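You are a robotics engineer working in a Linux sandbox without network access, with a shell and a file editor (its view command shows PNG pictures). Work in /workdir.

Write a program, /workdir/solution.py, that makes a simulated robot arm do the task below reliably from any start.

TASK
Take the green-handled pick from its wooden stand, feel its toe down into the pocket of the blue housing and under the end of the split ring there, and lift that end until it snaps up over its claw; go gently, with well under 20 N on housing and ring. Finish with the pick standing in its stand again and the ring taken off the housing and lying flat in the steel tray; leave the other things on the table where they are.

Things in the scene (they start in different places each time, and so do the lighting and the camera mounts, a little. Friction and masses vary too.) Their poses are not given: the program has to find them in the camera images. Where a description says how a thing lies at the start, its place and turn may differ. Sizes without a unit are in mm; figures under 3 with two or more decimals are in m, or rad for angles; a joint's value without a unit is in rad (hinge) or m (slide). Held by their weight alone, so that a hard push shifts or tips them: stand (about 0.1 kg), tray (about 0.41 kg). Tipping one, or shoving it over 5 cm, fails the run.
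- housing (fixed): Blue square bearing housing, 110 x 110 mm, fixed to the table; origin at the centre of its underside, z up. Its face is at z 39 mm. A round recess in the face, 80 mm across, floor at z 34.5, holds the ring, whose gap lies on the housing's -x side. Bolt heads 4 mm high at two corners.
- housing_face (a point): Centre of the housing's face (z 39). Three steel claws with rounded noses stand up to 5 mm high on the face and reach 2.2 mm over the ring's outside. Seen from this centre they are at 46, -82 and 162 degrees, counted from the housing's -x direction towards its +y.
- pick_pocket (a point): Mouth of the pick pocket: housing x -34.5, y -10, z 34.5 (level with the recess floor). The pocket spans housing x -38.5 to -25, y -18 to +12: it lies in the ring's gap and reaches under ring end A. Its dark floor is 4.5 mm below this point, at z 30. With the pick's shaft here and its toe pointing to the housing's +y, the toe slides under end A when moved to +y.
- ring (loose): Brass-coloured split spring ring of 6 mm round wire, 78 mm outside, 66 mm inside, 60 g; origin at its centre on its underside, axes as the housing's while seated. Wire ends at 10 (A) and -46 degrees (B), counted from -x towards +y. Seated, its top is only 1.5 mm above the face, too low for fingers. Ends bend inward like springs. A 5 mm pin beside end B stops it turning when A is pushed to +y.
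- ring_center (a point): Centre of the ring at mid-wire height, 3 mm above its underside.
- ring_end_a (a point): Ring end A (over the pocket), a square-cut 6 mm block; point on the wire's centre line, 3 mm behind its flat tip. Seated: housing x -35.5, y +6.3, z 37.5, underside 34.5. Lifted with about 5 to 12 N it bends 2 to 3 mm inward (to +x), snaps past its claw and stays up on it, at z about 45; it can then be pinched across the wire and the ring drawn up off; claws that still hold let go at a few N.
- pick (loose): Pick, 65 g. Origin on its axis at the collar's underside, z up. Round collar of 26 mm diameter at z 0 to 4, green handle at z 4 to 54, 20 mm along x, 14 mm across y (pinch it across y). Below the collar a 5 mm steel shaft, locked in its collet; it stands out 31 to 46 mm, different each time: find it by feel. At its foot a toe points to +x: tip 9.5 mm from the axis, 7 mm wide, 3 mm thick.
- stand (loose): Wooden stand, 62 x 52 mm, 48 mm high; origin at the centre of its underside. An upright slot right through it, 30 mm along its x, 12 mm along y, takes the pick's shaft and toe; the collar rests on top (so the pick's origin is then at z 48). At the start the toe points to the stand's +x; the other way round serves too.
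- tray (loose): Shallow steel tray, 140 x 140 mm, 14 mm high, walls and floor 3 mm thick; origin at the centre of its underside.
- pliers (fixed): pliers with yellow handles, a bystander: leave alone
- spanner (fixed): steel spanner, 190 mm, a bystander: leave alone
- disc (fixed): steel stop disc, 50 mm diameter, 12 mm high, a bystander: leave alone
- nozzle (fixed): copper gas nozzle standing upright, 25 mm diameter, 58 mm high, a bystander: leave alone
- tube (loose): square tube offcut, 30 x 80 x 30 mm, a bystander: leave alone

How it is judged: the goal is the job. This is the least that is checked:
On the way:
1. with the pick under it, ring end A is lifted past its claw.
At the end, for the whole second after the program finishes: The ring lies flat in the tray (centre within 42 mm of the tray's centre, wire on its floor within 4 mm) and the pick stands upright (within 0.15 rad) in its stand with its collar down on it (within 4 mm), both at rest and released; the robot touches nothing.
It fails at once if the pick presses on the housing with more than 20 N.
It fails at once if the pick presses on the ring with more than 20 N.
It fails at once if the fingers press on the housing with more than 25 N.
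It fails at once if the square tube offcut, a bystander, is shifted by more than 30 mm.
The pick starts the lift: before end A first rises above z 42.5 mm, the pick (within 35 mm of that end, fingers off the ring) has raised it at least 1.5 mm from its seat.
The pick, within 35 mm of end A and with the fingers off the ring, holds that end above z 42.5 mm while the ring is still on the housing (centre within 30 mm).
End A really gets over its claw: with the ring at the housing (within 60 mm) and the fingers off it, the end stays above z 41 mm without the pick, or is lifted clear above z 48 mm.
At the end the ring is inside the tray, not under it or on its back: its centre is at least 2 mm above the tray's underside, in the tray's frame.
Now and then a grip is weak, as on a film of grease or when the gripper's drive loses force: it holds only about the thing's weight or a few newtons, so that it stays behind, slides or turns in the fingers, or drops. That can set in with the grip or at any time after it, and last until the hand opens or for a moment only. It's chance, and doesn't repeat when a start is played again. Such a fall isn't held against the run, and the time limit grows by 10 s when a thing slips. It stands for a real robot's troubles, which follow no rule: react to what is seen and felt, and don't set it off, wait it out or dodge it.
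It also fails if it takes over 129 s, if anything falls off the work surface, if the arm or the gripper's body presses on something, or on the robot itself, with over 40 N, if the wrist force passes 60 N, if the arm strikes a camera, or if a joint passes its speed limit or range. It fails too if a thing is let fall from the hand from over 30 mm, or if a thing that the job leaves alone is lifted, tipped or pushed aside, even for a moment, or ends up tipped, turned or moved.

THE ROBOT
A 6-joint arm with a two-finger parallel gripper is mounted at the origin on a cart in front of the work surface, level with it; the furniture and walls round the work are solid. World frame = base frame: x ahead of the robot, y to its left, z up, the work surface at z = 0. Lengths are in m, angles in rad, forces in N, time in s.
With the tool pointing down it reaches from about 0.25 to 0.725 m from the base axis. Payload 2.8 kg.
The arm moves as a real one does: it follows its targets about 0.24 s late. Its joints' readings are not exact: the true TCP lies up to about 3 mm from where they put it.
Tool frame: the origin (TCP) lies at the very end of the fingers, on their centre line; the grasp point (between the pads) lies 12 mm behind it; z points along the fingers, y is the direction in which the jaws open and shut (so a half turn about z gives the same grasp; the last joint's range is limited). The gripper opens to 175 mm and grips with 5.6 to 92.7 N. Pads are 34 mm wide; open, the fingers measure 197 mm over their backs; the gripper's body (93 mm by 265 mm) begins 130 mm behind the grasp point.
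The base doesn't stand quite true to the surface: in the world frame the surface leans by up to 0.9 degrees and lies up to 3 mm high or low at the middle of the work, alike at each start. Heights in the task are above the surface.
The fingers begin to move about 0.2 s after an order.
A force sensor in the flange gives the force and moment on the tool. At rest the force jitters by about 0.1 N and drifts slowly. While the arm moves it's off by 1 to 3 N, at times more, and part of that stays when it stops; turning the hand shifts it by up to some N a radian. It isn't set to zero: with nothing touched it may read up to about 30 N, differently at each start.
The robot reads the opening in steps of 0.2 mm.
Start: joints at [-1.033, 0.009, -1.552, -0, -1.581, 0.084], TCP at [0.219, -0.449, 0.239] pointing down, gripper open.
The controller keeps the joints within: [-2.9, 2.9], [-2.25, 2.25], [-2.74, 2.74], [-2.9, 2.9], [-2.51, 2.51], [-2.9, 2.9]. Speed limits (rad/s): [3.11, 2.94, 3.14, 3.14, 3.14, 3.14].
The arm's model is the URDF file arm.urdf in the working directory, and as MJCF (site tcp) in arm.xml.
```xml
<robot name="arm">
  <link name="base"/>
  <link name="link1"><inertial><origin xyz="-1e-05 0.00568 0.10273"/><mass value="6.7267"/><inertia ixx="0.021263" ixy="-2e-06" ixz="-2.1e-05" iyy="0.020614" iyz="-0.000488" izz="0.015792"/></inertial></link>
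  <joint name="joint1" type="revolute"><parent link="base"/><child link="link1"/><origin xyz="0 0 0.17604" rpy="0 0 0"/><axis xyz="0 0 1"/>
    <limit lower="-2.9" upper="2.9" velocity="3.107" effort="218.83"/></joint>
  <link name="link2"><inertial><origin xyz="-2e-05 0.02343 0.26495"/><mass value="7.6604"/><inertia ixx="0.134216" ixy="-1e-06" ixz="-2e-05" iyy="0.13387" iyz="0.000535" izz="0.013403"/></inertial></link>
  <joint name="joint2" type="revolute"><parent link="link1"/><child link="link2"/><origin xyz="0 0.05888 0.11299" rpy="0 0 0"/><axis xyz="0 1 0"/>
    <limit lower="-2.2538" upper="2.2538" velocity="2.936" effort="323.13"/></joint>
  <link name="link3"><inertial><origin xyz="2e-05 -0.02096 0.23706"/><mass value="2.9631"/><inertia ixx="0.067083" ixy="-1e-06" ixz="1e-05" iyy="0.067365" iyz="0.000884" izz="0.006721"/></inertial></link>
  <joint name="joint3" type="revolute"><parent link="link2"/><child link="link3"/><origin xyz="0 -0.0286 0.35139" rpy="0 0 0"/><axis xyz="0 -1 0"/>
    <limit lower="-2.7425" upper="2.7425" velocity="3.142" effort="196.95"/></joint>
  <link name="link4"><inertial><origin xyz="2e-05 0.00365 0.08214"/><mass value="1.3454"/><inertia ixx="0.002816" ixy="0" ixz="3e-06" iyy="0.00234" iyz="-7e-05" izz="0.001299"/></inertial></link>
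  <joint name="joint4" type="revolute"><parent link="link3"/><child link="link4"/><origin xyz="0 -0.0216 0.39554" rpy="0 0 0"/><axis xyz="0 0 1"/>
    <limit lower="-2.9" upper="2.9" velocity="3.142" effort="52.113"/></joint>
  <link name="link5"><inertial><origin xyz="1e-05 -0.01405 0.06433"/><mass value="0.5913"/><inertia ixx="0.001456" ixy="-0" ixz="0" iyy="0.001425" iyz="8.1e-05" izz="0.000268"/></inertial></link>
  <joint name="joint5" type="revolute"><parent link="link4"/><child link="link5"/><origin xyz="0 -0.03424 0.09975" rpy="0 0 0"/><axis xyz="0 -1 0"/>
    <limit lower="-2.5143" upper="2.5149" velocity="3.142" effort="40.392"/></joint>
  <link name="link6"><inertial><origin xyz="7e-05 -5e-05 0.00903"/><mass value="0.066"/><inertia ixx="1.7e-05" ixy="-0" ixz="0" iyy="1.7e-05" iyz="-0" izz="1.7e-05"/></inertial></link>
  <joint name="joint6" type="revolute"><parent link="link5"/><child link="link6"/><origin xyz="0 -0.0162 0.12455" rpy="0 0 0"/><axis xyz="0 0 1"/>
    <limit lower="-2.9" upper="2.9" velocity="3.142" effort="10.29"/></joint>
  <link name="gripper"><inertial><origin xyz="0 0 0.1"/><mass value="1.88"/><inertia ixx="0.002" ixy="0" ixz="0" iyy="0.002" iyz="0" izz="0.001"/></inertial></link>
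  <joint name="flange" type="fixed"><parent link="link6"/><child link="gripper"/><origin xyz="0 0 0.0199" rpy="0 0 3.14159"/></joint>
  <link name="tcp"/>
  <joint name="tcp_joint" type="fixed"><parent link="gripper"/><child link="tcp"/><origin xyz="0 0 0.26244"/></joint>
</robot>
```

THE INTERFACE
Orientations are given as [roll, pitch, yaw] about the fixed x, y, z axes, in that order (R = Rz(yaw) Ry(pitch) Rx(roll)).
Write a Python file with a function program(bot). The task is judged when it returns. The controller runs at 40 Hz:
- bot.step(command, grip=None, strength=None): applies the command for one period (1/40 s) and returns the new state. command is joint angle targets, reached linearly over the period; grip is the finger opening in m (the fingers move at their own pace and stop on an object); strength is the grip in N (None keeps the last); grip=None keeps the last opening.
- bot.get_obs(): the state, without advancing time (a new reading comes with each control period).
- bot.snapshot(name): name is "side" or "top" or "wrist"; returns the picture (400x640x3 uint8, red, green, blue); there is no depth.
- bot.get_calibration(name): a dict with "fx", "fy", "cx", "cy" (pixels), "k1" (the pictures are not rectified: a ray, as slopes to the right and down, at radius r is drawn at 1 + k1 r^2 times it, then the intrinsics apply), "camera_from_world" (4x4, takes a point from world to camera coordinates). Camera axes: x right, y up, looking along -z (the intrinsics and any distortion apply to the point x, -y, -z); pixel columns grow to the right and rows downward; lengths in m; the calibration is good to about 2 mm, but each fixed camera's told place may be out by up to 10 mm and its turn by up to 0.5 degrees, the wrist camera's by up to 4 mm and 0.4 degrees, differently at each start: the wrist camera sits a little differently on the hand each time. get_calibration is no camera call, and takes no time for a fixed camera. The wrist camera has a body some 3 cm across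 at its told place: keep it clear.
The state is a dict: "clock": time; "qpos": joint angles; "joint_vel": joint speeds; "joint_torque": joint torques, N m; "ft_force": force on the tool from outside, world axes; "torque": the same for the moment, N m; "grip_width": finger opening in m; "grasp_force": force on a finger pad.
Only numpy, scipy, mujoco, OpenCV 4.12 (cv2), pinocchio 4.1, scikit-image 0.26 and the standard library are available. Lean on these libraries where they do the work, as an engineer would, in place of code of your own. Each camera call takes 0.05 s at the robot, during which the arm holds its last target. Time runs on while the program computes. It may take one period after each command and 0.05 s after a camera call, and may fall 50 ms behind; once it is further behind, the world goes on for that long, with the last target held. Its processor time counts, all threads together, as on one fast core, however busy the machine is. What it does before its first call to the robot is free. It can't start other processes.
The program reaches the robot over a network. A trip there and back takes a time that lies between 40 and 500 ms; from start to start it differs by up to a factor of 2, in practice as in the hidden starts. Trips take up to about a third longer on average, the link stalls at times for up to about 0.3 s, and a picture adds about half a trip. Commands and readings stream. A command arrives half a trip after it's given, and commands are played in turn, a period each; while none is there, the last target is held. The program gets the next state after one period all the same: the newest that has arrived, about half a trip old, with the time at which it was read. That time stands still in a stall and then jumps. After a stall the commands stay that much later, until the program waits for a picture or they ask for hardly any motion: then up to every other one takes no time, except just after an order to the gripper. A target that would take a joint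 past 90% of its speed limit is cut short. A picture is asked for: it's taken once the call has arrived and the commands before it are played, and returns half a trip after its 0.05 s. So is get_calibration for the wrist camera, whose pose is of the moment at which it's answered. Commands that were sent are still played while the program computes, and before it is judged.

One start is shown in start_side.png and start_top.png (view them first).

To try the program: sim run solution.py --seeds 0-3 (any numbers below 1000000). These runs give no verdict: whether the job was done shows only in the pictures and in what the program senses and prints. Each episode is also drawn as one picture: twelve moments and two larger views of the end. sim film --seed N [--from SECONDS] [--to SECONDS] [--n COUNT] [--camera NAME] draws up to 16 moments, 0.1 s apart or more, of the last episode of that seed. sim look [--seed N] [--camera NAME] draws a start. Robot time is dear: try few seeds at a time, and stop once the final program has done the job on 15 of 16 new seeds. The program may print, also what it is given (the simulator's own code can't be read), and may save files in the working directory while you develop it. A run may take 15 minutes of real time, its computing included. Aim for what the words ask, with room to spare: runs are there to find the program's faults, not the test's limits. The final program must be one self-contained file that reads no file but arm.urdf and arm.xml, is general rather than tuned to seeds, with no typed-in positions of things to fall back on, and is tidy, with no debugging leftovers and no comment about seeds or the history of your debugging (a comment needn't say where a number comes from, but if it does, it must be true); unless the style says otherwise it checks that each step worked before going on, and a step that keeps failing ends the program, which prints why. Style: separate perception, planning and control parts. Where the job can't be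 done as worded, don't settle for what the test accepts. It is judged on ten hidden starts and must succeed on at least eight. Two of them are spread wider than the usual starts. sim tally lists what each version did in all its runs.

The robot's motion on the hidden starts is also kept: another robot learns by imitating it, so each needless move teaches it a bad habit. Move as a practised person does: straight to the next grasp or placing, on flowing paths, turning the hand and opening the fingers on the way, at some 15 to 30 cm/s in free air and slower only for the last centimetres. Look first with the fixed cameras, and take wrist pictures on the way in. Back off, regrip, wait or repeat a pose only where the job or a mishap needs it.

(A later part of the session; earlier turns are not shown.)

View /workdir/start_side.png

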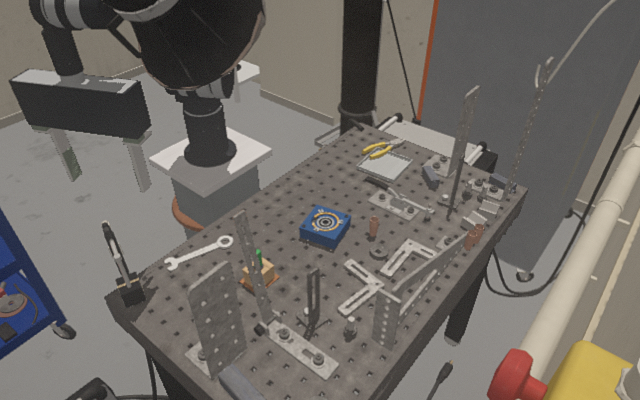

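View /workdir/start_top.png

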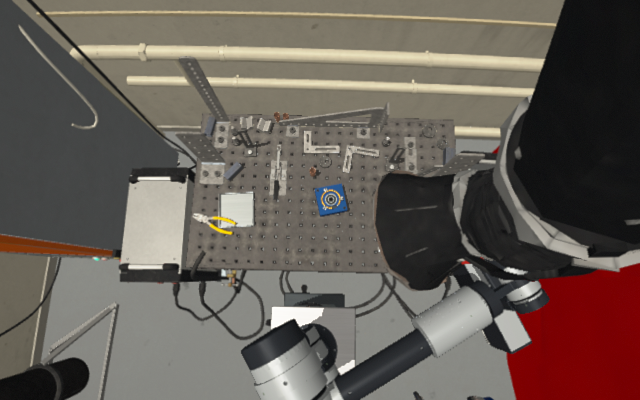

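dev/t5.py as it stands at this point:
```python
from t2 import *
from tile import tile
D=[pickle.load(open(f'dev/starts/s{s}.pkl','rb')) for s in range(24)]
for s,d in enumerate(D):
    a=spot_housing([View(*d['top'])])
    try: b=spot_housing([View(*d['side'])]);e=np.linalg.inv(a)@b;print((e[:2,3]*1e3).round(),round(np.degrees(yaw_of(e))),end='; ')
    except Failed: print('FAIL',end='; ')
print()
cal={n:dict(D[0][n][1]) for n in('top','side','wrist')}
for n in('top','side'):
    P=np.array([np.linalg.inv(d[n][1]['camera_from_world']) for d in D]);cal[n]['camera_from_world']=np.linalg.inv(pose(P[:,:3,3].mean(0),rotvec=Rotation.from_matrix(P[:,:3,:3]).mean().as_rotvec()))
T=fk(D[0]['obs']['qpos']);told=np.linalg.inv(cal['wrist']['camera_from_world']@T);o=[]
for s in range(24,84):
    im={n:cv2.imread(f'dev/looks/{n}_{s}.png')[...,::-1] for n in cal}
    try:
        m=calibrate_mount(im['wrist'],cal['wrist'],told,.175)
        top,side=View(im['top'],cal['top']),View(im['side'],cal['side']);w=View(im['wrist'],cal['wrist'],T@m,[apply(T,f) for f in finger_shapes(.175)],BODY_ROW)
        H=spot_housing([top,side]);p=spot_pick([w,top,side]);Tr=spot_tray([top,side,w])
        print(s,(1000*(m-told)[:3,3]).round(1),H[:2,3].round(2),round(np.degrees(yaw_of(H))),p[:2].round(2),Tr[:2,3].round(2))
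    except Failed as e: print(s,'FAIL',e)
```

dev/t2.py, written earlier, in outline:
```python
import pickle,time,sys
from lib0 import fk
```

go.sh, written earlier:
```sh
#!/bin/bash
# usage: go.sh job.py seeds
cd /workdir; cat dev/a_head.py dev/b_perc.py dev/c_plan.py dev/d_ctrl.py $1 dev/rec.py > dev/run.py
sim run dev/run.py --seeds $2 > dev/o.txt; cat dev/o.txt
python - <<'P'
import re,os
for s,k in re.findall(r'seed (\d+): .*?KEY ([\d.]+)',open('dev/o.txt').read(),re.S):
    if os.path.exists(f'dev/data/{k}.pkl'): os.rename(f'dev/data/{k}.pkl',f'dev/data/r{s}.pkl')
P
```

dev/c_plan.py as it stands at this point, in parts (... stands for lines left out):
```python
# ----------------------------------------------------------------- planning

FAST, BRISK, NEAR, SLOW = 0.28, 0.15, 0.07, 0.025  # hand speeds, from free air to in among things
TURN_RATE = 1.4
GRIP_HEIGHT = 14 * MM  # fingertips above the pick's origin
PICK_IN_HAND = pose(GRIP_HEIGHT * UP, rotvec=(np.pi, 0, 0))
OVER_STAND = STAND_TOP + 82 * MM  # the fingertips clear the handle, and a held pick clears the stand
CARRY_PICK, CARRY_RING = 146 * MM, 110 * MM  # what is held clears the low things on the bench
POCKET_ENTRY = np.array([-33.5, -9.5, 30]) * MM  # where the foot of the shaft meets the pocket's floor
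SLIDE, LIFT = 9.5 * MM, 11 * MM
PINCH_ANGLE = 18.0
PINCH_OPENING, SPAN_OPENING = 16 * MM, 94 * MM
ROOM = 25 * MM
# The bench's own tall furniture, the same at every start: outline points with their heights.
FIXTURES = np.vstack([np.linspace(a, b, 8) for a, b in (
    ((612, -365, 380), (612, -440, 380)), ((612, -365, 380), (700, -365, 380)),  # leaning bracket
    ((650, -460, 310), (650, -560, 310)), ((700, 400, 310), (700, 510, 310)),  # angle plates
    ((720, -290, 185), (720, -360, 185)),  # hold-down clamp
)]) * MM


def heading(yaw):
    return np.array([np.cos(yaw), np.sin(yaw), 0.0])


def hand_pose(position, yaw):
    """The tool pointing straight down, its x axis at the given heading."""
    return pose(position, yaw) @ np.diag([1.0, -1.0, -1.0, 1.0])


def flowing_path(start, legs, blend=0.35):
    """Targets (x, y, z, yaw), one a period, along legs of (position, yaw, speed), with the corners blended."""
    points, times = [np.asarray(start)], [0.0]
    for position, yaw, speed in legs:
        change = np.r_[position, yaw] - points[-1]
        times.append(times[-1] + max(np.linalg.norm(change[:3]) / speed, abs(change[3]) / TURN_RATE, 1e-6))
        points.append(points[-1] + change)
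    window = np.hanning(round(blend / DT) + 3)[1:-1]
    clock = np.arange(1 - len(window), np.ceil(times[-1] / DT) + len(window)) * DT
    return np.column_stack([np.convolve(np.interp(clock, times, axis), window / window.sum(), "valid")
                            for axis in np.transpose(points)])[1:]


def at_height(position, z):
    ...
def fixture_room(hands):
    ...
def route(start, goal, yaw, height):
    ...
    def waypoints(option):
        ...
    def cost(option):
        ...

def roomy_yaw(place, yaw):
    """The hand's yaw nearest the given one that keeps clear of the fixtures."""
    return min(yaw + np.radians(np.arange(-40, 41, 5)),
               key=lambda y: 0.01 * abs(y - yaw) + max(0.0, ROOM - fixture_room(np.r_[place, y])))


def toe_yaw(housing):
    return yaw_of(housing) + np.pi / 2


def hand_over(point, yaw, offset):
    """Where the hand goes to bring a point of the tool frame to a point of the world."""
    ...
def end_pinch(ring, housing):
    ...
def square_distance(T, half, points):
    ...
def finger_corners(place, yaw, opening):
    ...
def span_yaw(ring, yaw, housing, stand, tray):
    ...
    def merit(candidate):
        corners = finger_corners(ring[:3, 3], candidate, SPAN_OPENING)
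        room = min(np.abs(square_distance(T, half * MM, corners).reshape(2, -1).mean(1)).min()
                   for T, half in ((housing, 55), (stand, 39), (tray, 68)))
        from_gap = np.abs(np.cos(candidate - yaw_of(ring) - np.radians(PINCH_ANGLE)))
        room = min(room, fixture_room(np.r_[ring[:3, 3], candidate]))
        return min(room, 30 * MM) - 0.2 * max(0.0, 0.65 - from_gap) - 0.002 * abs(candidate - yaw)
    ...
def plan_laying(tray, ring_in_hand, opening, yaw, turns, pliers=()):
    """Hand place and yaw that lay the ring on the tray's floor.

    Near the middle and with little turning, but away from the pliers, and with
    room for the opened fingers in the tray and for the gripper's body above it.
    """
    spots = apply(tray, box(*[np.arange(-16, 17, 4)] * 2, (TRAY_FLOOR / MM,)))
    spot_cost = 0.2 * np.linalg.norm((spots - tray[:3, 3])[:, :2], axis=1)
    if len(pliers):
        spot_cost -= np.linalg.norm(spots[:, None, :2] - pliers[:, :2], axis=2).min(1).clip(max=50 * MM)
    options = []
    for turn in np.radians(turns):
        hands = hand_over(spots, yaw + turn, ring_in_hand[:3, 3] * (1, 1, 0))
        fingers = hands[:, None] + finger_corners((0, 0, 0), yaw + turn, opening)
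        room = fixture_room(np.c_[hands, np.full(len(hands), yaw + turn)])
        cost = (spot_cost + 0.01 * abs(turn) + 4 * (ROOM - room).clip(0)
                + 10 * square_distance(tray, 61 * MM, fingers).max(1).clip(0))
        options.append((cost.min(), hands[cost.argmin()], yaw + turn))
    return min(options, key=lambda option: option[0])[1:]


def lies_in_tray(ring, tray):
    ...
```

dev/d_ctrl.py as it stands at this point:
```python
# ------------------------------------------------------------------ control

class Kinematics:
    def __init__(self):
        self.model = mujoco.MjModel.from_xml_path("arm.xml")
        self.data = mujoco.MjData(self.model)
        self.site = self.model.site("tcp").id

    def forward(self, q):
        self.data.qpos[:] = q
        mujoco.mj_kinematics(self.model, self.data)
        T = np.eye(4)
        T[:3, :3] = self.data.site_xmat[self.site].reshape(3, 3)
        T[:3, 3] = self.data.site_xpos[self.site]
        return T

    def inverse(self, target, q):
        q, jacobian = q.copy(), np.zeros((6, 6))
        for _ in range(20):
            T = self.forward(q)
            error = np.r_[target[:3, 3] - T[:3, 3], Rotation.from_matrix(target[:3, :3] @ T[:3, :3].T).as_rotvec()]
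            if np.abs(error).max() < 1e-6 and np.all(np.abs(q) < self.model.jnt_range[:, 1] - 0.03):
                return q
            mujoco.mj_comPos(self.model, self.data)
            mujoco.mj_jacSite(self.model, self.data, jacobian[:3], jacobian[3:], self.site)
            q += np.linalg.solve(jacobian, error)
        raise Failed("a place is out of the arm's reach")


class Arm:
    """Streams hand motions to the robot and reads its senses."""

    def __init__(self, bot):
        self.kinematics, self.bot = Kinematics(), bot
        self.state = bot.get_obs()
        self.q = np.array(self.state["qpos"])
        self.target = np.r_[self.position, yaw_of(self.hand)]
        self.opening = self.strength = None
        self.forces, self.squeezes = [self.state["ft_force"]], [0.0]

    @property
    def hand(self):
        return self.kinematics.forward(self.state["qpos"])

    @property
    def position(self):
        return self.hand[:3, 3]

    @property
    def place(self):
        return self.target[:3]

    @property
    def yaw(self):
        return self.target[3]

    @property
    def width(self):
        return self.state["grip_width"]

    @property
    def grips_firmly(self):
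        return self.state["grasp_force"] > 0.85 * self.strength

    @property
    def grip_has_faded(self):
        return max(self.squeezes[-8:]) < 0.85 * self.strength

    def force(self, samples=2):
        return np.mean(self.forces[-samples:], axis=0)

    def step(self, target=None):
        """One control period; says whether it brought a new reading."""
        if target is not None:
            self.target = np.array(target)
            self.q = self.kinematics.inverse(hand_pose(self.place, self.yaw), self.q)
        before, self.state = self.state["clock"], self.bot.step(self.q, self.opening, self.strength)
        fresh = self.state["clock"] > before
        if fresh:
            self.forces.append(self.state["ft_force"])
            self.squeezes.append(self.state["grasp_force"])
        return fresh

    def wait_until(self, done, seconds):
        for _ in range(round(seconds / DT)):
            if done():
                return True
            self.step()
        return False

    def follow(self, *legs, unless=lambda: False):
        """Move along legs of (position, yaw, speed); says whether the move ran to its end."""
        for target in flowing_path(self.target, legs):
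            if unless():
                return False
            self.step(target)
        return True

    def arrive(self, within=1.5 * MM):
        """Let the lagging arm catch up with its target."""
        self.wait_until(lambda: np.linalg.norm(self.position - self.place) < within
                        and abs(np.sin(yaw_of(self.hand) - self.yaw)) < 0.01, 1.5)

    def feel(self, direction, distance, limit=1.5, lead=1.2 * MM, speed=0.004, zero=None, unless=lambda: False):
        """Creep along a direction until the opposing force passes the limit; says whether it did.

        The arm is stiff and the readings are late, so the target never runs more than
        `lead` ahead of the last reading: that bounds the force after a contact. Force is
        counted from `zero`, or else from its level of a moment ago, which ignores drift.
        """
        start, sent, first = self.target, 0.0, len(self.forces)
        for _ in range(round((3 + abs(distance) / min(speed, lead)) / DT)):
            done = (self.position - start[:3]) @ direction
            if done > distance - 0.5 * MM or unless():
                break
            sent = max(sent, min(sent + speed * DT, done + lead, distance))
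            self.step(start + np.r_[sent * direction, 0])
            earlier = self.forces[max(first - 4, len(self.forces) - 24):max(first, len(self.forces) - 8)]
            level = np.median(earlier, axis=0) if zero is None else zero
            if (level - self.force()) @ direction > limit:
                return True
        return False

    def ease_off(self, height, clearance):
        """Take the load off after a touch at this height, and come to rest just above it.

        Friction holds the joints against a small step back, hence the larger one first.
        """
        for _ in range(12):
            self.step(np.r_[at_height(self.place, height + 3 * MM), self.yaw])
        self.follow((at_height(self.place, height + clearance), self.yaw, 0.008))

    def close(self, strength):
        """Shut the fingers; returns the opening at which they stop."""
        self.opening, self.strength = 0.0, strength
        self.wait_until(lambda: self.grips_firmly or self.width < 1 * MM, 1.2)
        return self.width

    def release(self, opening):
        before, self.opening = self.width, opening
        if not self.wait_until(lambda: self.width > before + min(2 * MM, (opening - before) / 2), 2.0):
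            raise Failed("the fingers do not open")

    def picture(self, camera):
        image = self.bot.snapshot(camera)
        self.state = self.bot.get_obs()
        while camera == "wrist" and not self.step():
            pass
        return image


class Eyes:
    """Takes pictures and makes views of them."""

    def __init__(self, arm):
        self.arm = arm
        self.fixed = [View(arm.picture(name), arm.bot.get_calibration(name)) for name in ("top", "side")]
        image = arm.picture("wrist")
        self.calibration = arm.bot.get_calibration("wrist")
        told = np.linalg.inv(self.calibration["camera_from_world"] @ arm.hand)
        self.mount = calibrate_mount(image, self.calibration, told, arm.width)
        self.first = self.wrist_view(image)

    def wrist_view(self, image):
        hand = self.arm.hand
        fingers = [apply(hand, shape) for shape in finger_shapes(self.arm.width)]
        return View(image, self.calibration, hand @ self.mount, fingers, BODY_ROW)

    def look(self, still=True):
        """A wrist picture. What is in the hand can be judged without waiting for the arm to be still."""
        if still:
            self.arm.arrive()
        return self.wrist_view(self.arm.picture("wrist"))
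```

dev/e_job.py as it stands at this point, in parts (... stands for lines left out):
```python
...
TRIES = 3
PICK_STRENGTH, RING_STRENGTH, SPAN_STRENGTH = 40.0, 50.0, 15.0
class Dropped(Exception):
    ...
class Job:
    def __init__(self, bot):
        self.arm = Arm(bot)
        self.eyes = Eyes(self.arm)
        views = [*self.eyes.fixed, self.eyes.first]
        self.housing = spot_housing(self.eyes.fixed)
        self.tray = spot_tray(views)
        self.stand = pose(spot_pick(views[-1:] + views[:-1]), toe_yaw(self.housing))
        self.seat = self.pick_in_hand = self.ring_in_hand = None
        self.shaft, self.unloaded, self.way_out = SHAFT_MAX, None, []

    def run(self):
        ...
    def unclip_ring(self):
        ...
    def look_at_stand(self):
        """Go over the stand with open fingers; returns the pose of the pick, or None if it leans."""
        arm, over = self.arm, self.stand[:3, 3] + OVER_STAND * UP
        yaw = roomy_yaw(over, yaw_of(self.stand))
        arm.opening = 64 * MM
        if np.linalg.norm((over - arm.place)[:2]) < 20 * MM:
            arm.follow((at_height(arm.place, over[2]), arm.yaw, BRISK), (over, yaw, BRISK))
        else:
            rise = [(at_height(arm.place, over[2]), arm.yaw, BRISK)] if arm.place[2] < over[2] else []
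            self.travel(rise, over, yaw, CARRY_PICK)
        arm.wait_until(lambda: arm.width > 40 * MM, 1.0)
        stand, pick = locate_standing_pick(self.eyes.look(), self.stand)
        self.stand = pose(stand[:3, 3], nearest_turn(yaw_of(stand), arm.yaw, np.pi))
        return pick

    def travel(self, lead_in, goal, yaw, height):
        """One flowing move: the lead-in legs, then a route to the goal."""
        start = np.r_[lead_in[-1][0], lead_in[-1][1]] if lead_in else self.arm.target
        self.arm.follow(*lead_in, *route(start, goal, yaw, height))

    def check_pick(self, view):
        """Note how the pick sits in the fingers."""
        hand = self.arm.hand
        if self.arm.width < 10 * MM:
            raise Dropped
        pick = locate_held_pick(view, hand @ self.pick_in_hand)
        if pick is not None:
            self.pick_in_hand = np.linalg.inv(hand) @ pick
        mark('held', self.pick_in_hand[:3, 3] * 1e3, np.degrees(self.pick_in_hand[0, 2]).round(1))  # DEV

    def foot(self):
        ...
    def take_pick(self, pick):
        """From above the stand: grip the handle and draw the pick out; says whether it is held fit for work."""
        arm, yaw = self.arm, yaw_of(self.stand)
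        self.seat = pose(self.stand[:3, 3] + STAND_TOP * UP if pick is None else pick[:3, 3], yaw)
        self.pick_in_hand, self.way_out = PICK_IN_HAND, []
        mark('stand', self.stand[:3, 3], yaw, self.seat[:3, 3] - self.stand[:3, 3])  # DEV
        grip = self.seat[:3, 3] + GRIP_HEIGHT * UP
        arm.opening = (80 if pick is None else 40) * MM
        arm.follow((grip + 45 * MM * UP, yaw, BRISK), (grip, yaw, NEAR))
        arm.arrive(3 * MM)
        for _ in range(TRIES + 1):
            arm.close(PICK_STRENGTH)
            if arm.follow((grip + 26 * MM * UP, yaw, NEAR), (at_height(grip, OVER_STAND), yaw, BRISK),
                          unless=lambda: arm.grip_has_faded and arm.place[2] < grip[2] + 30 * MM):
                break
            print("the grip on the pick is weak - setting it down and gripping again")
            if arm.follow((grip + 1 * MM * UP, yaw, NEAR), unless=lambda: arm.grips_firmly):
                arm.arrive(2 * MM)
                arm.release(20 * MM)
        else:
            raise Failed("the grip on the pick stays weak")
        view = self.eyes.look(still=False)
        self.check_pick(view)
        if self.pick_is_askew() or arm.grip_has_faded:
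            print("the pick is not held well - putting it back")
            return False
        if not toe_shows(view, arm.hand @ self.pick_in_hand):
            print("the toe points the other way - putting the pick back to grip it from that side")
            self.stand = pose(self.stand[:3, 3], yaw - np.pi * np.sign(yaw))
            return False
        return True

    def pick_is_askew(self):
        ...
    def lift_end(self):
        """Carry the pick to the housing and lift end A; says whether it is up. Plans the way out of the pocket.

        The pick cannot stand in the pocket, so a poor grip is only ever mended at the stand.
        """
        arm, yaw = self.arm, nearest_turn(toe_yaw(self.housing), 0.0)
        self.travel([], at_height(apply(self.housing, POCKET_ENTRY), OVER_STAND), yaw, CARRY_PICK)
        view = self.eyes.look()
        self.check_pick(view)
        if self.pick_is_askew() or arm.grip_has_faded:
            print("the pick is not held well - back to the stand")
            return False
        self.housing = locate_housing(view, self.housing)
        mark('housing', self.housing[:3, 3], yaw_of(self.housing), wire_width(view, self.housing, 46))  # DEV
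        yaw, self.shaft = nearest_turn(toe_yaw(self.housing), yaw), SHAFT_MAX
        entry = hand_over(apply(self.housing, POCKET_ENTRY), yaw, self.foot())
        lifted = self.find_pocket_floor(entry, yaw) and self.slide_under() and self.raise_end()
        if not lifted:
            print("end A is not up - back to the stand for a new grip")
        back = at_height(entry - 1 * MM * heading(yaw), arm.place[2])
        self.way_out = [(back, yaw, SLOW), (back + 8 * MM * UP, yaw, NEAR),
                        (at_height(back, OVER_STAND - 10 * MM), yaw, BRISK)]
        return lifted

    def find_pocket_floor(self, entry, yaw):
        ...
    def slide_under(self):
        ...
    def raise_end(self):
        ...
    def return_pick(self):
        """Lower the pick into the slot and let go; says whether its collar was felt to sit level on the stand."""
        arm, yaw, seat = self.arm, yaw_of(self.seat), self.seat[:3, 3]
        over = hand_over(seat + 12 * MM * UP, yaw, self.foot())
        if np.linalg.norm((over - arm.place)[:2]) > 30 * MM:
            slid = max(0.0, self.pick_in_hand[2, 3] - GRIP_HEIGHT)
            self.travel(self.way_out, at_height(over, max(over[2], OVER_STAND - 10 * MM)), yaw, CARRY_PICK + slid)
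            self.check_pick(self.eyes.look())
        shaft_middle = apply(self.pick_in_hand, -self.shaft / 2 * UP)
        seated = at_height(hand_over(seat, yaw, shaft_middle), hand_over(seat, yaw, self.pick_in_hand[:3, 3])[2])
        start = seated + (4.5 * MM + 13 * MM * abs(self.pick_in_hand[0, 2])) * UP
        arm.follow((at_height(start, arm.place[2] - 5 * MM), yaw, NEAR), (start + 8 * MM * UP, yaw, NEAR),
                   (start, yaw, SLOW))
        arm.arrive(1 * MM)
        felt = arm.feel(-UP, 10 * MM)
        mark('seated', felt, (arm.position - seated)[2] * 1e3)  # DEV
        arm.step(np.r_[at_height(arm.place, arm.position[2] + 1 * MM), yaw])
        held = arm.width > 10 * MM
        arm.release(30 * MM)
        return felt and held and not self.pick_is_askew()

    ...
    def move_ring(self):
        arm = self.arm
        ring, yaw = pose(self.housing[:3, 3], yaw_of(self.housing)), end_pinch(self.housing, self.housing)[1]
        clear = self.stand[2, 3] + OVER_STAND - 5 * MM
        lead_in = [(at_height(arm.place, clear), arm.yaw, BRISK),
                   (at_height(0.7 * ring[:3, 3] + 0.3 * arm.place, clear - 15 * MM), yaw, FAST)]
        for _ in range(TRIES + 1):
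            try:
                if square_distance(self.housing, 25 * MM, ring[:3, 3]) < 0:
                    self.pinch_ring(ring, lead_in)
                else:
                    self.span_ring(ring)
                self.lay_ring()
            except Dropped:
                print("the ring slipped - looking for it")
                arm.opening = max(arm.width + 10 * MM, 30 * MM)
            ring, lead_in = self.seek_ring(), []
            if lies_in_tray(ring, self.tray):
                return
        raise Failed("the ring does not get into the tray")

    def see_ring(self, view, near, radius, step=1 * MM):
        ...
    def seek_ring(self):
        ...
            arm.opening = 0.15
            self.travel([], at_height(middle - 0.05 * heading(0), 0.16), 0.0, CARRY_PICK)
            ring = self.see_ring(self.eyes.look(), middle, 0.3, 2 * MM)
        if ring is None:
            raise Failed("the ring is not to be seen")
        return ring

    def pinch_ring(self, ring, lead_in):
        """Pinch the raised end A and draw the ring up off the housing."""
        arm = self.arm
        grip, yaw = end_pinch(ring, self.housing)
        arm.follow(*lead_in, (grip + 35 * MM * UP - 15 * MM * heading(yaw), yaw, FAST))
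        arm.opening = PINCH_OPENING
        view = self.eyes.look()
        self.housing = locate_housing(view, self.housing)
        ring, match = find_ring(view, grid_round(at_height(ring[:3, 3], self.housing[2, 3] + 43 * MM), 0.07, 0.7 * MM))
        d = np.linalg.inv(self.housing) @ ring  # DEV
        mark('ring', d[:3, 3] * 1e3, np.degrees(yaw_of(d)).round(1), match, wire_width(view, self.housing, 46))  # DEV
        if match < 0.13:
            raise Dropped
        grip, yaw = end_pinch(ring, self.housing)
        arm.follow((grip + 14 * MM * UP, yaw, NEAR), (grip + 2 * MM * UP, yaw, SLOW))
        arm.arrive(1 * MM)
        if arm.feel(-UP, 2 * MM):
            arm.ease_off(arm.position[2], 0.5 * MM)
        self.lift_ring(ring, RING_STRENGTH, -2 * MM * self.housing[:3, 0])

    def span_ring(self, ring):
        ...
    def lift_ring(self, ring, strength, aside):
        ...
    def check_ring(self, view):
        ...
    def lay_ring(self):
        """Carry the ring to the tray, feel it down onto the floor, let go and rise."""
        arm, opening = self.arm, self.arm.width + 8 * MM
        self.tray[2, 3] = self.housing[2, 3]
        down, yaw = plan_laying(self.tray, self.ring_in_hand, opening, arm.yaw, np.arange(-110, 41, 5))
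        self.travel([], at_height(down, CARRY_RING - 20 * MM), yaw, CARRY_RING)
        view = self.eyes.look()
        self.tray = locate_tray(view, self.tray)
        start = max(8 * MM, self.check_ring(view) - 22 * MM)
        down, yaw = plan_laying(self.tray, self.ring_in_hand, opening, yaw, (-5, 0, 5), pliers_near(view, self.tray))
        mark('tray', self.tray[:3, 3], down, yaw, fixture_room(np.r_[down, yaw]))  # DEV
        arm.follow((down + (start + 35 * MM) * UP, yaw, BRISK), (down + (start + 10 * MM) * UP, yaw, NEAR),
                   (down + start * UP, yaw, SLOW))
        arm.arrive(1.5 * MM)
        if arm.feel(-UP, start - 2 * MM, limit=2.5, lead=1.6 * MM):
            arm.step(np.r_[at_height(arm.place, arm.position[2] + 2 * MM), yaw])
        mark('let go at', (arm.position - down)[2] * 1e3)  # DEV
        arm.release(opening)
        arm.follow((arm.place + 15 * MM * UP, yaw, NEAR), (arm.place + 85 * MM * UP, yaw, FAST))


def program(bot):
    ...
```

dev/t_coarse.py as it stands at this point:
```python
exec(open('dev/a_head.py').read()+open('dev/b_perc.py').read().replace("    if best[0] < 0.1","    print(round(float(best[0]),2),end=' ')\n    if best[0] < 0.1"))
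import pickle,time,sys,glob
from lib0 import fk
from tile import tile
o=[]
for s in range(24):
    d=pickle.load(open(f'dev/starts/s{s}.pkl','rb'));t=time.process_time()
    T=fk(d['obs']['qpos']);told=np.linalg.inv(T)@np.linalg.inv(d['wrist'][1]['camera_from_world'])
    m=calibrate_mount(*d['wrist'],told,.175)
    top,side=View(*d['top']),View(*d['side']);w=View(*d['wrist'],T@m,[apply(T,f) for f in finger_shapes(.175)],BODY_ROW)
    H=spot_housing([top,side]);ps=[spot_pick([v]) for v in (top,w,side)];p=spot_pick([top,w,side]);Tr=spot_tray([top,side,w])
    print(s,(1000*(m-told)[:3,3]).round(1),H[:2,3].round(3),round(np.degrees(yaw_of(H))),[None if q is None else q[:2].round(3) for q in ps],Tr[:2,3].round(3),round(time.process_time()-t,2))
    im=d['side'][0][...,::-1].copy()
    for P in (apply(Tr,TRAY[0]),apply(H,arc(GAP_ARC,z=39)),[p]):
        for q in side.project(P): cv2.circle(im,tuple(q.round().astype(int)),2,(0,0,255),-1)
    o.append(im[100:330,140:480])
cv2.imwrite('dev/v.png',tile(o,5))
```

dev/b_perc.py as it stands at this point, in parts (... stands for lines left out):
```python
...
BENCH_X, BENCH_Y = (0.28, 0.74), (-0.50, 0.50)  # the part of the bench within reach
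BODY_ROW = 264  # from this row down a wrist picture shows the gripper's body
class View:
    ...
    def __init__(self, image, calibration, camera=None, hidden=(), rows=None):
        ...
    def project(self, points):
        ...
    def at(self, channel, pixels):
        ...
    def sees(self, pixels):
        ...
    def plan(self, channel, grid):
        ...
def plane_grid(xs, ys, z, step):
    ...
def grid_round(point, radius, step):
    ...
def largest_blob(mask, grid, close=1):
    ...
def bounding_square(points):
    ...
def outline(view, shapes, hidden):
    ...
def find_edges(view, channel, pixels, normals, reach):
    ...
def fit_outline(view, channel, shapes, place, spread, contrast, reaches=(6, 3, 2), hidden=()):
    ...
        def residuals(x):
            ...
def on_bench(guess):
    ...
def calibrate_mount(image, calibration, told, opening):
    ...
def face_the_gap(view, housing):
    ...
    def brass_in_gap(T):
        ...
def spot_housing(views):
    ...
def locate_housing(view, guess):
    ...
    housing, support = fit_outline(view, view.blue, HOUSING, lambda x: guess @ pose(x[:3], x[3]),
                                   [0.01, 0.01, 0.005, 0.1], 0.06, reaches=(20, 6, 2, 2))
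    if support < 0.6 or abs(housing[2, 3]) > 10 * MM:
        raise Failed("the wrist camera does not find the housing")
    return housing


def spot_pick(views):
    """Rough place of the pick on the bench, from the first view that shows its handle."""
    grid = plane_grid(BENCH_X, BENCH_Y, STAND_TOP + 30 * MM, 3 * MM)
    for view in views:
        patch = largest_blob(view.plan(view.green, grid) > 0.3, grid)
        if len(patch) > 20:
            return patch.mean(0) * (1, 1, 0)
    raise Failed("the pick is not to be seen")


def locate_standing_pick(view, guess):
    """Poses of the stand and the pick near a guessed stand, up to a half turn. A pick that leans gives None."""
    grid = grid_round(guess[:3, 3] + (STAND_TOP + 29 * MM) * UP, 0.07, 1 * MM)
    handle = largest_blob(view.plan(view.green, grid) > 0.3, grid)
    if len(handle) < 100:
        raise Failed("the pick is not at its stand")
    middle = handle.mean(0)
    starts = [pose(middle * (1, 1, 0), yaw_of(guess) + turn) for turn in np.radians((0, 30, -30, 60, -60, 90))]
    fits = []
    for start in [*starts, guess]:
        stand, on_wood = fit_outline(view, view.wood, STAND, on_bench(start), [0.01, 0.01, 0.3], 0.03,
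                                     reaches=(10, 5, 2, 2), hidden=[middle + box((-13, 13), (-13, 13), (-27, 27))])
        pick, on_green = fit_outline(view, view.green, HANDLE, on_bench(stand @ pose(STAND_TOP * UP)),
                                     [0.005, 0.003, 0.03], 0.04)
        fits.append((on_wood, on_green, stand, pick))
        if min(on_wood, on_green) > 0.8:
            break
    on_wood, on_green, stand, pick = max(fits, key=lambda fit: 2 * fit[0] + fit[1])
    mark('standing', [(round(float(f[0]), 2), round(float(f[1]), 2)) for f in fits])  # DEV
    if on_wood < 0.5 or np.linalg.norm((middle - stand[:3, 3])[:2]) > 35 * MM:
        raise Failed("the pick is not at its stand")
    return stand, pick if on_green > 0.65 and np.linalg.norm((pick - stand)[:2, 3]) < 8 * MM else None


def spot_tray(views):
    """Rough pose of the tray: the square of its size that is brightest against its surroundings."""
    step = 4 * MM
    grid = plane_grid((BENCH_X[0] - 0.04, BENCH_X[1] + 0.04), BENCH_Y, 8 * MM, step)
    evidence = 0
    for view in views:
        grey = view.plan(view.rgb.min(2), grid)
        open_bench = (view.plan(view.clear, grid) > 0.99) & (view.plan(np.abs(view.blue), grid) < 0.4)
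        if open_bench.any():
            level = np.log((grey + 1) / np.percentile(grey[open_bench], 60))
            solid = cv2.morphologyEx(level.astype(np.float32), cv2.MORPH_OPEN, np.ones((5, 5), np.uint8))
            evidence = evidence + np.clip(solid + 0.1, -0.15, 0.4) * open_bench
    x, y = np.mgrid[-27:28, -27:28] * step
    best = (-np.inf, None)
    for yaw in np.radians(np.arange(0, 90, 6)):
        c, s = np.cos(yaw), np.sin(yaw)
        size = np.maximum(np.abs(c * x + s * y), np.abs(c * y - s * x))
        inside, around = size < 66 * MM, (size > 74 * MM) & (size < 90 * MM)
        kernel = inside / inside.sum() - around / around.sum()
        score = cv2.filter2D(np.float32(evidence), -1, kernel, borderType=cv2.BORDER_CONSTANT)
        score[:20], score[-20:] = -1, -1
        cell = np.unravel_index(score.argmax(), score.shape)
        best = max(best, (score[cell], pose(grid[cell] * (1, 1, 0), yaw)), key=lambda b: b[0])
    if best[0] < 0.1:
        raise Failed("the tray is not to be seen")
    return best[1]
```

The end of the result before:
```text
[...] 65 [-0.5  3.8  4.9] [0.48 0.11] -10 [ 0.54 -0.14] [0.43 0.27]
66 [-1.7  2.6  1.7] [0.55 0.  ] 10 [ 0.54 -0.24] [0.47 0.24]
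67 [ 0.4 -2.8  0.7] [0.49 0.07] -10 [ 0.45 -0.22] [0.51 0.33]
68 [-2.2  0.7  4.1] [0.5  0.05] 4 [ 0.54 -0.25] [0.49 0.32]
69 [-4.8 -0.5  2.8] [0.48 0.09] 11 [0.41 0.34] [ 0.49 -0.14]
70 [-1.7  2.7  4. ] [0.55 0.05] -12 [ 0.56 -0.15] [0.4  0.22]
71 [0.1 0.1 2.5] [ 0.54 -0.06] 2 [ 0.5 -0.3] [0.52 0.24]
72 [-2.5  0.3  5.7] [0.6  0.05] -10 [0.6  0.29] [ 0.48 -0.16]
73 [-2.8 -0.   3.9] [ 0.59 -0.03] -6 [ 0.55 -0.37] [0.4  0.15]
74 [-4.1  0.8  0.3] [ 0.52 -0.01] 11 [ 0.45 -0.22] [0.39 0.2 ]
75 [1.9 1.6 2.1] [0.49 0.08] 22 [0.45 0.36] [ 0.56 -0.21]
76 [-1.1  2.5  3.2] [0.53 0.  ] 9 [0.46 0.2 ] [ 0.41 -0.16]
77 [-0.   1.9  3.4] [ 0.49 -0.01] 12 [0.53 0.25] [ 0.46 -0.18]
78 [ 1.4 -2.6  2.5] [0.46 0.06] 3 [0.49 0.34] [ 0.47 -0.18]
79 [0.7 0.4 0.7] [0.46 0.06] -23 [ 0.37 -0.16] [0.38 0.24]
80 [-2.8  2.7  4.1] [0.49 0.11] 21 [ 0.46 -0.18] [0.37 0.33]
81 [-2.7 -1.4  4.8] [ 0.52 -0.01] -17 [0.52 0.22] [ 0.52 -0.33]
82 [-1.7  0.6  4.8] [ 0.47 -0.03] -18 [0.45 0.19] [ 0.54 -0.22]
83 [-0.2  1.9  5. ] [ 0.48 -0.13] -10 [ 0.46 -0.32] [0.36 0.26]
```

```bash
cd /workdir; cat >> dev/t5.py <<'E'
print('---')
for s in range(84):
    im=cv2.imread(f'dev/looks/wrist_{s}.png')[...,::-1]
    m=calibrate_mount(im,cal['wrist'],told,.175);w=View(im,cal['wrist'],T@m,[apply(T,f) for f in finger_shapes(.175)],BODY_ROW)
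    try: p=spot_pick([w])
    except Failed: continue
    if p[1]>-.27 or p[0]<.46: continue
    try: S,P=locate_standing_pick(w,pose(p,np.pi/2));print(s,p[:2],S[:2,3],round(np.degrees(yaw_of(S))),P is not None)
    except Failed as e: print(s,p,e)
E
python dev/t5.py | sed -n '/^---/,$p'
cat > dev/x2.py <<'E'
def program(bot):
    a=Arm(bot);a.opening=0.02;Y=np.array([0,1.,0])
    def P(*p): return np.array(p)
    def probe(d,dist):
        a.arrive();a.wait_until(lambda:False,.3);h=a.feel(d,dist,limit=2,lead=.004,speed=.012);mark(h,a.position,np.degrees(a.yaw),a.force()-np.median(a.forces[-24:-8],0))
    y=np.radians(60)
    a.follow((P(.3,-.38,.15),0,FAST),(P(.42,-.27,.14),y,FAST),(P(.56,-.24,.14),y,FAST),(P(.56,-.25,.06),y,NEAR));probe(-Y,.08)
    y=np.radians(115)
    a.follow((P(.56,-.27,.06),a.yaw,NEAR),(P(.56,-.32,.06),y,NEAR));probe(-Y,.06)
    a.follow((P(.56,-.30,.06),y,NEAR))
E
dev/go.sh dev/x2.py 0
```

```text
---
6 [ 0.4912 -0.342 ] [ 0.4909 -0.3427] 110 True
8 [ 0.4733 -0.3149] [ 0.4737 -0.3155] 79 True
18 [ 0.6085 -0.2954] [ 0.6138 -0.2927] 84 True
23 [ 0.4791 -0.2977] [ 0.4789 -0.2987] 103 True
25 [ 0.5898 -0.291 ] [ 0.5884 -0.2932] 108 True
33 [ 0.5685 -0.3452] [ 0.568  -0.3456] 89 True
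34 [ 0.5467 -0.3435] [ 0.5458 -0.3427] 98 True
37 [ 0.5846 -0.2943] [ 0.5826 -0.2959] 99 True
39 [ 0.505  -0.2927] [ 0.5032 -0.2926] 100 True
40 [ 0.4822 -0.3094] [ 0.482  -0.3113] 73 True
51 [ 0.4859 -0.3256] [ 0.4862 -0.3251] 104 True
56 [ 0.5598 -0.3289] [ 0.56   -0.3295] 77 True
57 [ 0.5901 -0.3201] [ 0.5896 -0.3193] 89 True
71 [ 0.5026 -0.3041] [ 0.5014 -0.3074] 84 True
73 [ 0.5464 -0.3666] [ 0.5464 -0.3683] 71 True
83 [ 0.4639 -0.3225] [ 0.4642 -0.3248] 93 True
seed 0: ran (24.11 s)
  peaks (forces smoothed over 0.04 s; joint_speed as a share of its limit): {'wrist_N': 27.62, 'joint_speed': 0.45}
  printed:
    KEY 4.9153
    [11.1] True [ 0.56   -0.2958  0.06  ] 60.00000000000001 [ 0.4317  2.533  -0.2722]
    [21.0] True [ 0.5598 -0.3683  0.06  ] 115.0 [-1.159   3.1515  0.3859]
seed 0 drawn, picture: /workdir/pics/film_60_0.png
1 run
```

```bash
cd /workdir; python - <<'E'
def sub(s,a,b):
    assert s.count(a)==1,(s.count(a),a);return s.replace(a,b)
s=open('dev/c_plan.py').read()
i=s.index("# The bench's own tall");j=s.index('def heading')
s=s[:i]+'''LEAN_PIVOT = 30 * MM  # the hand leans about its closing axis, this far behind the fingertips
# The bench's own tall furniture, the same at every start: upright sheets from (x, y) to (x, y), up to z.
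FIXTURES = MM * np.array([(*xy, z) for a, b, top in (
    ((612, -365), (612, -425), 380), ((612, -365), (640, -365), 380),  # leaning bracket
    ((650, -460), (650, -560), 310), ((700, 400), (700, 510), 310),  # angle plates
    ((720, -290), (720, -360), 185),  # hold-down clamp
) for xy in np.linspace(a, b, 5) for z in np.arange(top, 130, -20)])


'''+s[j:]
i=s.index('def flowing_path');j=s.index('def toe_yaw')
s=s[:i]+'''def leaning(lean):
    """The real tool frame in that of the upright hand; a positive lean tips the body towards the camera's side."""
    return pose(-LEAN_PIVOT * UP, rotvec=(0, -lean, 0)) @ pose(LEAN_PIVOT * UP)


def flowing_path(start, legs, blend=0.35):
    """Targets (x, y, z, yaw, lean), one a period, along legs with their corners blended.

    A leg is (position, yaw, speed), followed by a lean if that is to change.
    """
    points, times = [np.asarray(start)], [0.0]
    for position, yaw, speed, *lean in legs:
        change = np.r_[position, yaw, lean or points[-1][4]] - points[-1]
        times.append(times[-1] + max(np.linalg.norm(change[:3]) / speed, abs(change[3]) / TURN_RATE,
                                     abs(change[4]) / LEAN_RATE, 1e-6))
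        points.append(points[-1] + change)
    window = np.hanning(round(blend / DT) + 3)[1:-1]
    clock = np.arange(1 - len(window), np.ceil(times[-1] / DT) + len(window)) * DT
    return np.column_stack([np.convolve(np.interp(clock, times, axis), window / window.sum(), "valid")
                            for axis in np.transpose(points)])[1:]


def at_height(position, z):
    return np.r_[position[:2], z]


def fixture_room(targets):
    """Room that the gripper's body and the wrist camera leave to the fixtures, for rows of (x, y, z, yaw, lean)."""
    px, py, pz, yaw, lean = np.moveaxis(np.asarray(targets)[..., None], -2, 0)
    dx, dy, up = FIXTURES[:, 0] - px, FIXTURES[:, 1] - py, FIXTURES[:, 2] - pz - LEAN_PIVOT
    ahead, side = np.cos(yaw) * dx + np.sin(yaw) * dy, np.abs(np.sin(yaw) * dx - np.cos(yaw) * dy)
    x, z = np.cos(lean) * ahead - np.sin(lean) * up, np.sin(lean) * ahead + np.cos(lean) * up + LEAN_PIVOT
    beam = np.max([np.abs(x) - 30 * MM, side - 133 * MM, 142 * MM - z], axis=0)
    hub = np.maximum(np.hypot(x, side) - 48 * MM, 142 * MM - z)
    camera = np.max([np.abs(x - 67 * MM) - 18 * MM, side - 22 * MM, 225 * MM - z], axis=0)
    return np.min([beam, hub, camera], axis=0).min(-1)


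def route(start, end, height):
    """Fast legs between two targets, at this height, bent only where a fixture is in the way."""
    wanted = min(ROOM, *fixture_room([start, end]))

    def waypoints(option):
        dx, dy, turned = option
        vias = start + np.outer((0.25, 0.75), end - start) + (dx, dy, 0, 0, 0)
        vias[:, 2], vias[:, 3:] = height, start[3:] + np.outer(turned, (end - start)[3:])
        return np.vstack([start, vias, end])

    def cost(option):
        points = waypoints(option)
        room = fixture_room(np.linspace(points[:-1], points[1:], 8)).min()
        return np.hypot(*option[:2]) + 0.1 * abs(option[2][1] - 0.75) + 30 * max(0.0, wanted - room)

    options = list(itertools.product((0, -0.03, -0.06), (0, 0.03, 0.06), ((0.25, 0.75), (0.45, 1), (0, 0.6))))
    best = options[0] if cost(options[0]) < 1e-3 else min(options, key=cost)
    return [(point[:3], point[3], FAST, point[4]) for point in waypoints(best)[1:]]


def lean_at(stand):
    """The least lean with which the hand can work at the stand, clear of the fixtures."""
    def cost(lean):
        room = fixture_room([(*stand[:2, 3], z, yaw_of(stand), lean) for z in (STAND_TOP + GRIP_HEIGHT, OVER_STAND)])
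        return 0.01 * lean + max(0.0, 0.6 * ROOM - room.min())
    return min(np.radians(np.arange(0, 41, 4)), key=cost)


'''+s[j:]
s=sub(s,"TURN_RATE = 1.4","TURN_RATE, LEAN_RATE = 1.4, 0.7")
s=sub(s,"fixture_room(np.r_[ring[:3, 3], candidate])","fixture_room(np.r_[ring[:3, 3], candidate, 0])")
s=sub(s,"np.c_[hands, np.full(len(hands), yaw + turn)]","np.c_[hands, np.tile((yaw + turn, 0), (len(hands), 1))]")
s=sub(s,'"""The tool pointing straight down, its x axis at the given heading."""','"""The upright hand: the tool pointing straight down, its x axis at the given heading."""')
open('dev/c_plan.py','w').write(s)

s=open('dev/d_ctrl.py').read()
s=sub(s,'''    """Streams hand motions to the robot and reads its senses."""''','''    """Streams hand motions to the robot and reads its senses.

    A target is (x, y, z, yaw, lean). Places are those of the upright hand, from which the real tool leans.
    """''')
s=sub(s,"np.r_[self.position, yaw_of(self.hand)]","np.r_[self.tool[:3, 3], yaw_of(self.tool), 0.0]")
s=sub(s,'''    def hand(self):
        return self.kinematics.forward(self.state["qpos"])
''','''    def tool(self):
        return self.kinematics.forward(self.state["qpos"])

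    @property
    def hand(self):
        return self.tool @ leaning(-self.lean)
''')
s=sub(s,'''    @property
    def width''','''    @property
    def lean(self):
        return self.target[4]

    @property
    def width''')
s=sub(s,"hand_pose(self.place, self.yaw), self.q)","hand_pose(self.place, self.yaw) @ leaning(self.lean), self.q)")
s=sub(s,'''    def wait_until''','''    def step_to_height(self, z):
        self.step(np.r_[self.place[:2], z, self.target[3:]])

    def wait_until''')
s=sub(s,"and abs(np.sin(yaw_of(self.hand) - self.yaw)) < 0.01, 1.5)",'and np.abs(self.state["qpos"] - self.q).max() < 0.012, 1.5)')
s=sub(s,"np.r_[sent * direction, 0]","np.r_[sent * direction, 0, 0]")
s=sub(s,"self.step(np.r_[at_height(self.place, height + 3 * MM), self.yaw])","self.step_to_height(height + 3 * MM)")
s=sub(s,'''"camera_from_world"] @ arm.hand)''','''"camera_from_world"] @ arm.tool)''')
s=sub(s,'''        hand = self.arm.hand
        fingers = [apply(hand, shape) for shape in finger_shapes(self.arm.width)]
        return View(image, self.calibration, hand @''','''        tool = self.arm.tool
        fingers = [apply(tool, shape) for shape in finger_shapes(self.arm.width)]
        return View(image, self.calibration, tool @''')
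s=sub(s,"Move along legs of (position, yaw, speed); says","Move along the legs; says")
open('dev/d_ctrl.py','w').write(s)

s=open('dev/e_job.py').read()
s=sub(s,'''        self.stand = pose(spot_pick(views[-1:] + views[:-1]), toe_yaw(self.housing))
''','''        self.stand = spot_stand(views[-1:] + views[:-1], toe_yaw(self.housing))
''')
i=s.index("        arm, over = self.arm, self.stand[:3, 3] + OVER_STAND");j=s.index('    def check_pick')
s=s[:i]+'''        arm, over, yaw = self.arm, self.stand[:3, 3] + OVER_STAND * UP, yaw_of(self.stand)
        rise = [(at_height(arm.place, over[2]), arm.yaw, BRISK)] if arm.place[2] < over[2] else []
        arm.opening = 64 * MM
        if np.linalg.norm((over - arm.place)[:2]) < 20 * MM:
            arm.follow(*rise, (over, yaw, BRISK))
        else:
            self.travel(rise, over, yaw, CARRY_PICK, lean_at(self.stand))
        arm.wait_until(lambda: arm.width > 40 * MM, 1.0)
        stand, pick = locate_standing_pick(self.eyes.look(), self.stand)
        self.stand = pose(stand[:3, 3], nearest_turn(yaw_of(stand), arm.yaw, np.pi))
        return pick

    def travel(self, lead_in, goal, yaw, height, lean=0.0):
        """One flowing move: the lead-in legs, then a route to the goal."""
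        arm = self.arm
        start = np.r_[lead_in[-1][0], lead_in[-1][1], arm.lean] if lead_in else arm.target
        arm.follow(*lead_in, *route(start, np.r_[goal, yaw, lean], height))

'''+s[j:]
s=sub(s,"arm.follow((grip + 45 * MM * UP, yaw, BRISK), (grip","arm.follow((grip + 45 * MM * UP, yaw, BRISK, lean_at(self.stand)), (grip")
s=sub(s,"OVER_STAND), yaw, CARRY_PICK)\n        view","OVER_STAND), yaw, CARRY_PICK, arm.lean)\n        view")
s=sub(s,"self.travel(self.way_out, at_height(over, max(over[2], OVER_STAND - 10 * MM)), yaw, CARRY_PICK + slid)","over[2] = max(over[2], OVER_STAND - 10 * MM)\n            self.travel(self.way_out, over, yaw, CARRY_PICK + slid, arm.lean)")
s=sub(s,"arm.step(np.r_[at_height(arm.place, arm.position[2] + 1 * MM), yaw])","arm.step_to_height(arm.position[2] + 1 * MM)")
s=sub(s,"arm.step(np.r_[at_height(arm.place, arm.position[2] + 2 * MM), yaw])","arm.step_to_height(arm.position[2] + 2 * MM)")
s=sub(s,"fixture_room(np.r_[down, yaw])","fixture_room(np.r_[down, yaw, 0])")
s=sub(s,'''        ring, yaw = pose(self.housing[:3, 3], yaw_of(self.housing)), end_pinch(self.housing, self.housing)[1]
        clear = self.stand[2, 3] + OVER_STAND - 5 * MM
        lead_in = [(at_height(arm.place, clear), arm.yaw, BRISK),
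                   (at_height(0.7 * ring[:3, 3] + 0.3 * arm.place, clear - 15 * MM), yaw, FAST)]
''','''        ring = self.housing
''')
s=sub(s,"self.pinch_ring(ring, lead_in)","self.pinch_ring(ring)").replace("ring, lead_in = self.seek_ring(), []","ring = self.seek_ring()").replace("def pinch_ring(self, ring, lead_in)","def pinch_ring(self, ring)")
s=sub(s,'''        arm.follow(*lead_in, (grip + 35 * MM * UP - 15 * MM * heading(yaw), yaw, FAST))
        arm.opening = PINCH_OPENING
''','''        over = grip + 40 * MM * UP - 15 * MM * heading(yaw)
        if np.linalg.norm((over - arm.place)[:2]) < 40 * MM:
            arm.follow((over, yaw, BRISK))
        else:
            self.travel([(at_height(arm.place, OVER_STAND - 8 * MM), arm.yaw, BRISK)], over, yaw, CARRY_RING + 5 * MM)
        arm.opening = PINCH_OPENING
''')
open('dev/e_job.py','w').write(s)

s=open('dev/b_perc.py').read()
i=s.index('def spot_pick');j=s.index('def locate_standing_pick')
s=s[:i]+s[j:]
s=sub(s,'def spot_tray','''def spot_stand(views, yaw):
    """Rough pose of the stand, turned towards the given yaw, from the first view that shows the pick's handle."""
    grid = plane_grid(BENCH_X, BENCH_Y, STAND_TOP + 30 * MM, 3 * MM)
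    for view in views:
        handle = largest_blob(view.plan(view.green, grid) > 0.3, grid)
        if len(handle) > 20:
            rough = pose(handle.mean(0) * (1, 1, 0), yaw)
            try:
                stand, pick = locate_standing_pick(view, rough)
            except Failed:
                return rough
            if pick is None or view.focal[0] < 500 * np.linalg.norm(view.camera[:3, 3] - stand[:3, 3]) * 0.7:
                return rough  # too small or too much hidden to tell its turn
            return pose(stand[:3, 3], nearest_turn(yaw_of(stand), yaw, np.pi))
    raise Failed("the pick is not to be seen")


def spot_tray''')
s=sub(s,'''            try:
                stand, pick = locate_standing_pick(view, rough)
            except Failed:
                return rough
            if pick is None or view.focal[0] < 500 * np.linalg.norm(view.camera[:3, 3] - stand[:3, 3]) * 0.7:
                return rough  # too small or too much hidden to tell its turn
            return pose(stand[:3, 3], nearest_turn(yaw_of(stand), yaw, np.pi))
''','''            if np.linalg.norm(view.camera[:3, 3] - rough[:3, 3]) > 0.8:
                return rough  # too far off to tell its turn
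            try:
                stand, pick = locate_standing_pick(view, rough)
            except Failed:
                return rough
            return rough if pick is None else pose(stand[:3, 3], nearest_turn(yaw_of(stand), yaw, np.pi))
''')
open('dev/b_perc.py','w').write(s)
E
cat > dev/t6.py <<'E'
from t2 import *
exec(open('dev/c_plan.py').read())
D=pickle.load(open(f'dev/starts/s0.pkl','rb'));cal=D['wrist'][1];T=fk(D['obs']['qpos']);told=np.linalg.inv(cal['camera_from_world']@T)
for s in range(84):
    im=cv2.imread(f'dev/looks/wrist_{s}.png')[...,::-1]
    m=calibrate_mount(im,cal,told,.175);w=View(im,cal,T@m,[apply(T,f) for f in finger_shapes(.175)],BODY_ROW)
    t=time.process_time()
    try: S=spot_stand([w],1.57)
    except Failed: continue
    t1=time.process_time();l=lean_at(S);st=np.r_[T[:3,3],yaw_of(T),0];legs=route(st,np.r_[S[:2,3],OVER_STAND,yaw_of(S),l],CARRY_PICK);t2_=time.process_time();P=flowing_path(st,legs)
    print(s,S[:2,3],round(np.degrees(yaw_of(S))),'lean',round(np.degrees(l)),'room',round(fixture_room(P).min()*1e3),'T',len(P)/40,round(t1-t,2),round(t2_-t1,2))
E
python dev/t6.py
```

```text
2 [ 0.4689 -0.2421] 74 lean 0 room 43 T 2.1 0.06 0.0
3 [ 0.5023 -0.231 ] 92 lean 0 room 37 T 2.3 0.07 0.0
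6 [ 0.4909 -0.3427] 110 lean 0 room 30 T 2.8 0.08 0.02
8 [ 0.4737 -0.3155] 79 lean 12 room 14 T 2.15 0.54 0.0
9 [ 0.4291 -0.3172] 71 lean 0 room 55 T 2.05 0.09 0.0
13 [ 0.6061 -0.203 ] 84 lean 0 room 31 T 2.275 0.08 0.02
18 [ 0.6138 -0.2927] 84 lean 0 room 24 T 2.675 0.07 0.01
23 [ 0.4789 -0.2987] 103 lean 0 room 24 T 2.45 0.08 0.0
25 [ 0.5884 -0.2932] 108 lean 0 room 19 T 2.85 0.08 0.02
30 [ 0.526  -0.2691] 96 lean 0 room 28 T 2.675 0.08 0.02
33 [ 0.568  -0.3456] 89 lean 16 room 19 T 2.6 0.08 0.02
34 [ 0.5458 -0.3427] 98 lean 8 room 17 T 2.675 0.52 0.01
37 [ 0.5826 -0.2959] 99 lean 0 room 27 T 2.825 0.33 0.01
39 [ 0.5032 -0.2926] 100 lean 0 room 34 T 2.7 0.06 0.01
40 [ 0.482  -0.3113] 73 lean 20 room 15 T 2.075 0.1 0.02
43 [ 0.4518 -0.2772] 106 lean 0 room 48 T 2.475 0.27 0.0
46 [ 0.5238 -0.2697] 90 lean 0 room 24 T 2.6 0.07 0.02
48 [ 0.416  -0.3454] 75 lean 0 room 61 T 2.1 0.09 0.0
51 [ 0.4862 -0.3251] 104 lean 0 room 29 T 2.725 0.48 0.01
52 [ 0.5546 -0.2453] 105 lean 0 room 32 T 2.825 0.08 0.02
53 [ 0.5475 -0.2454] 81 lean 0 room 35 T 2.475 0.07 0.01
56 [ 0.56   -0.3295] 77 lean 16 room 19 T 2.45 0.06 0.01
57 [ 0.5896 -0.3193] 89 lean 8 room 16 T 2.7 0.05 0.01
58 [ 0.4754 -0.2388] 112 lean 0 room 51 T 2.55 0.08 0.0
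63 [ 0.4435 -0.3607] 89 lean 0 room 36 T 2.275 0.07 0.0
66 [ 0.5401 -0.2447] 110 lean 0 room 40 T 2.875 0.05 0.02
68 [ 0.5387 -0.2475] 100 lean 0 room 35 T 2.75 0.07 0.01
71 [ 0.5014 -0.3074] 84 lean 4 room 21 T 2.475 0.06 0.01
73 [ 0.5464 -0.3683] 71 lean 40 room 14 T 2.375 0.06 0.01
83 [ 0.4642 -0.3248] 93 lean 0 room 15 T 2.325 0.35 0.0
```

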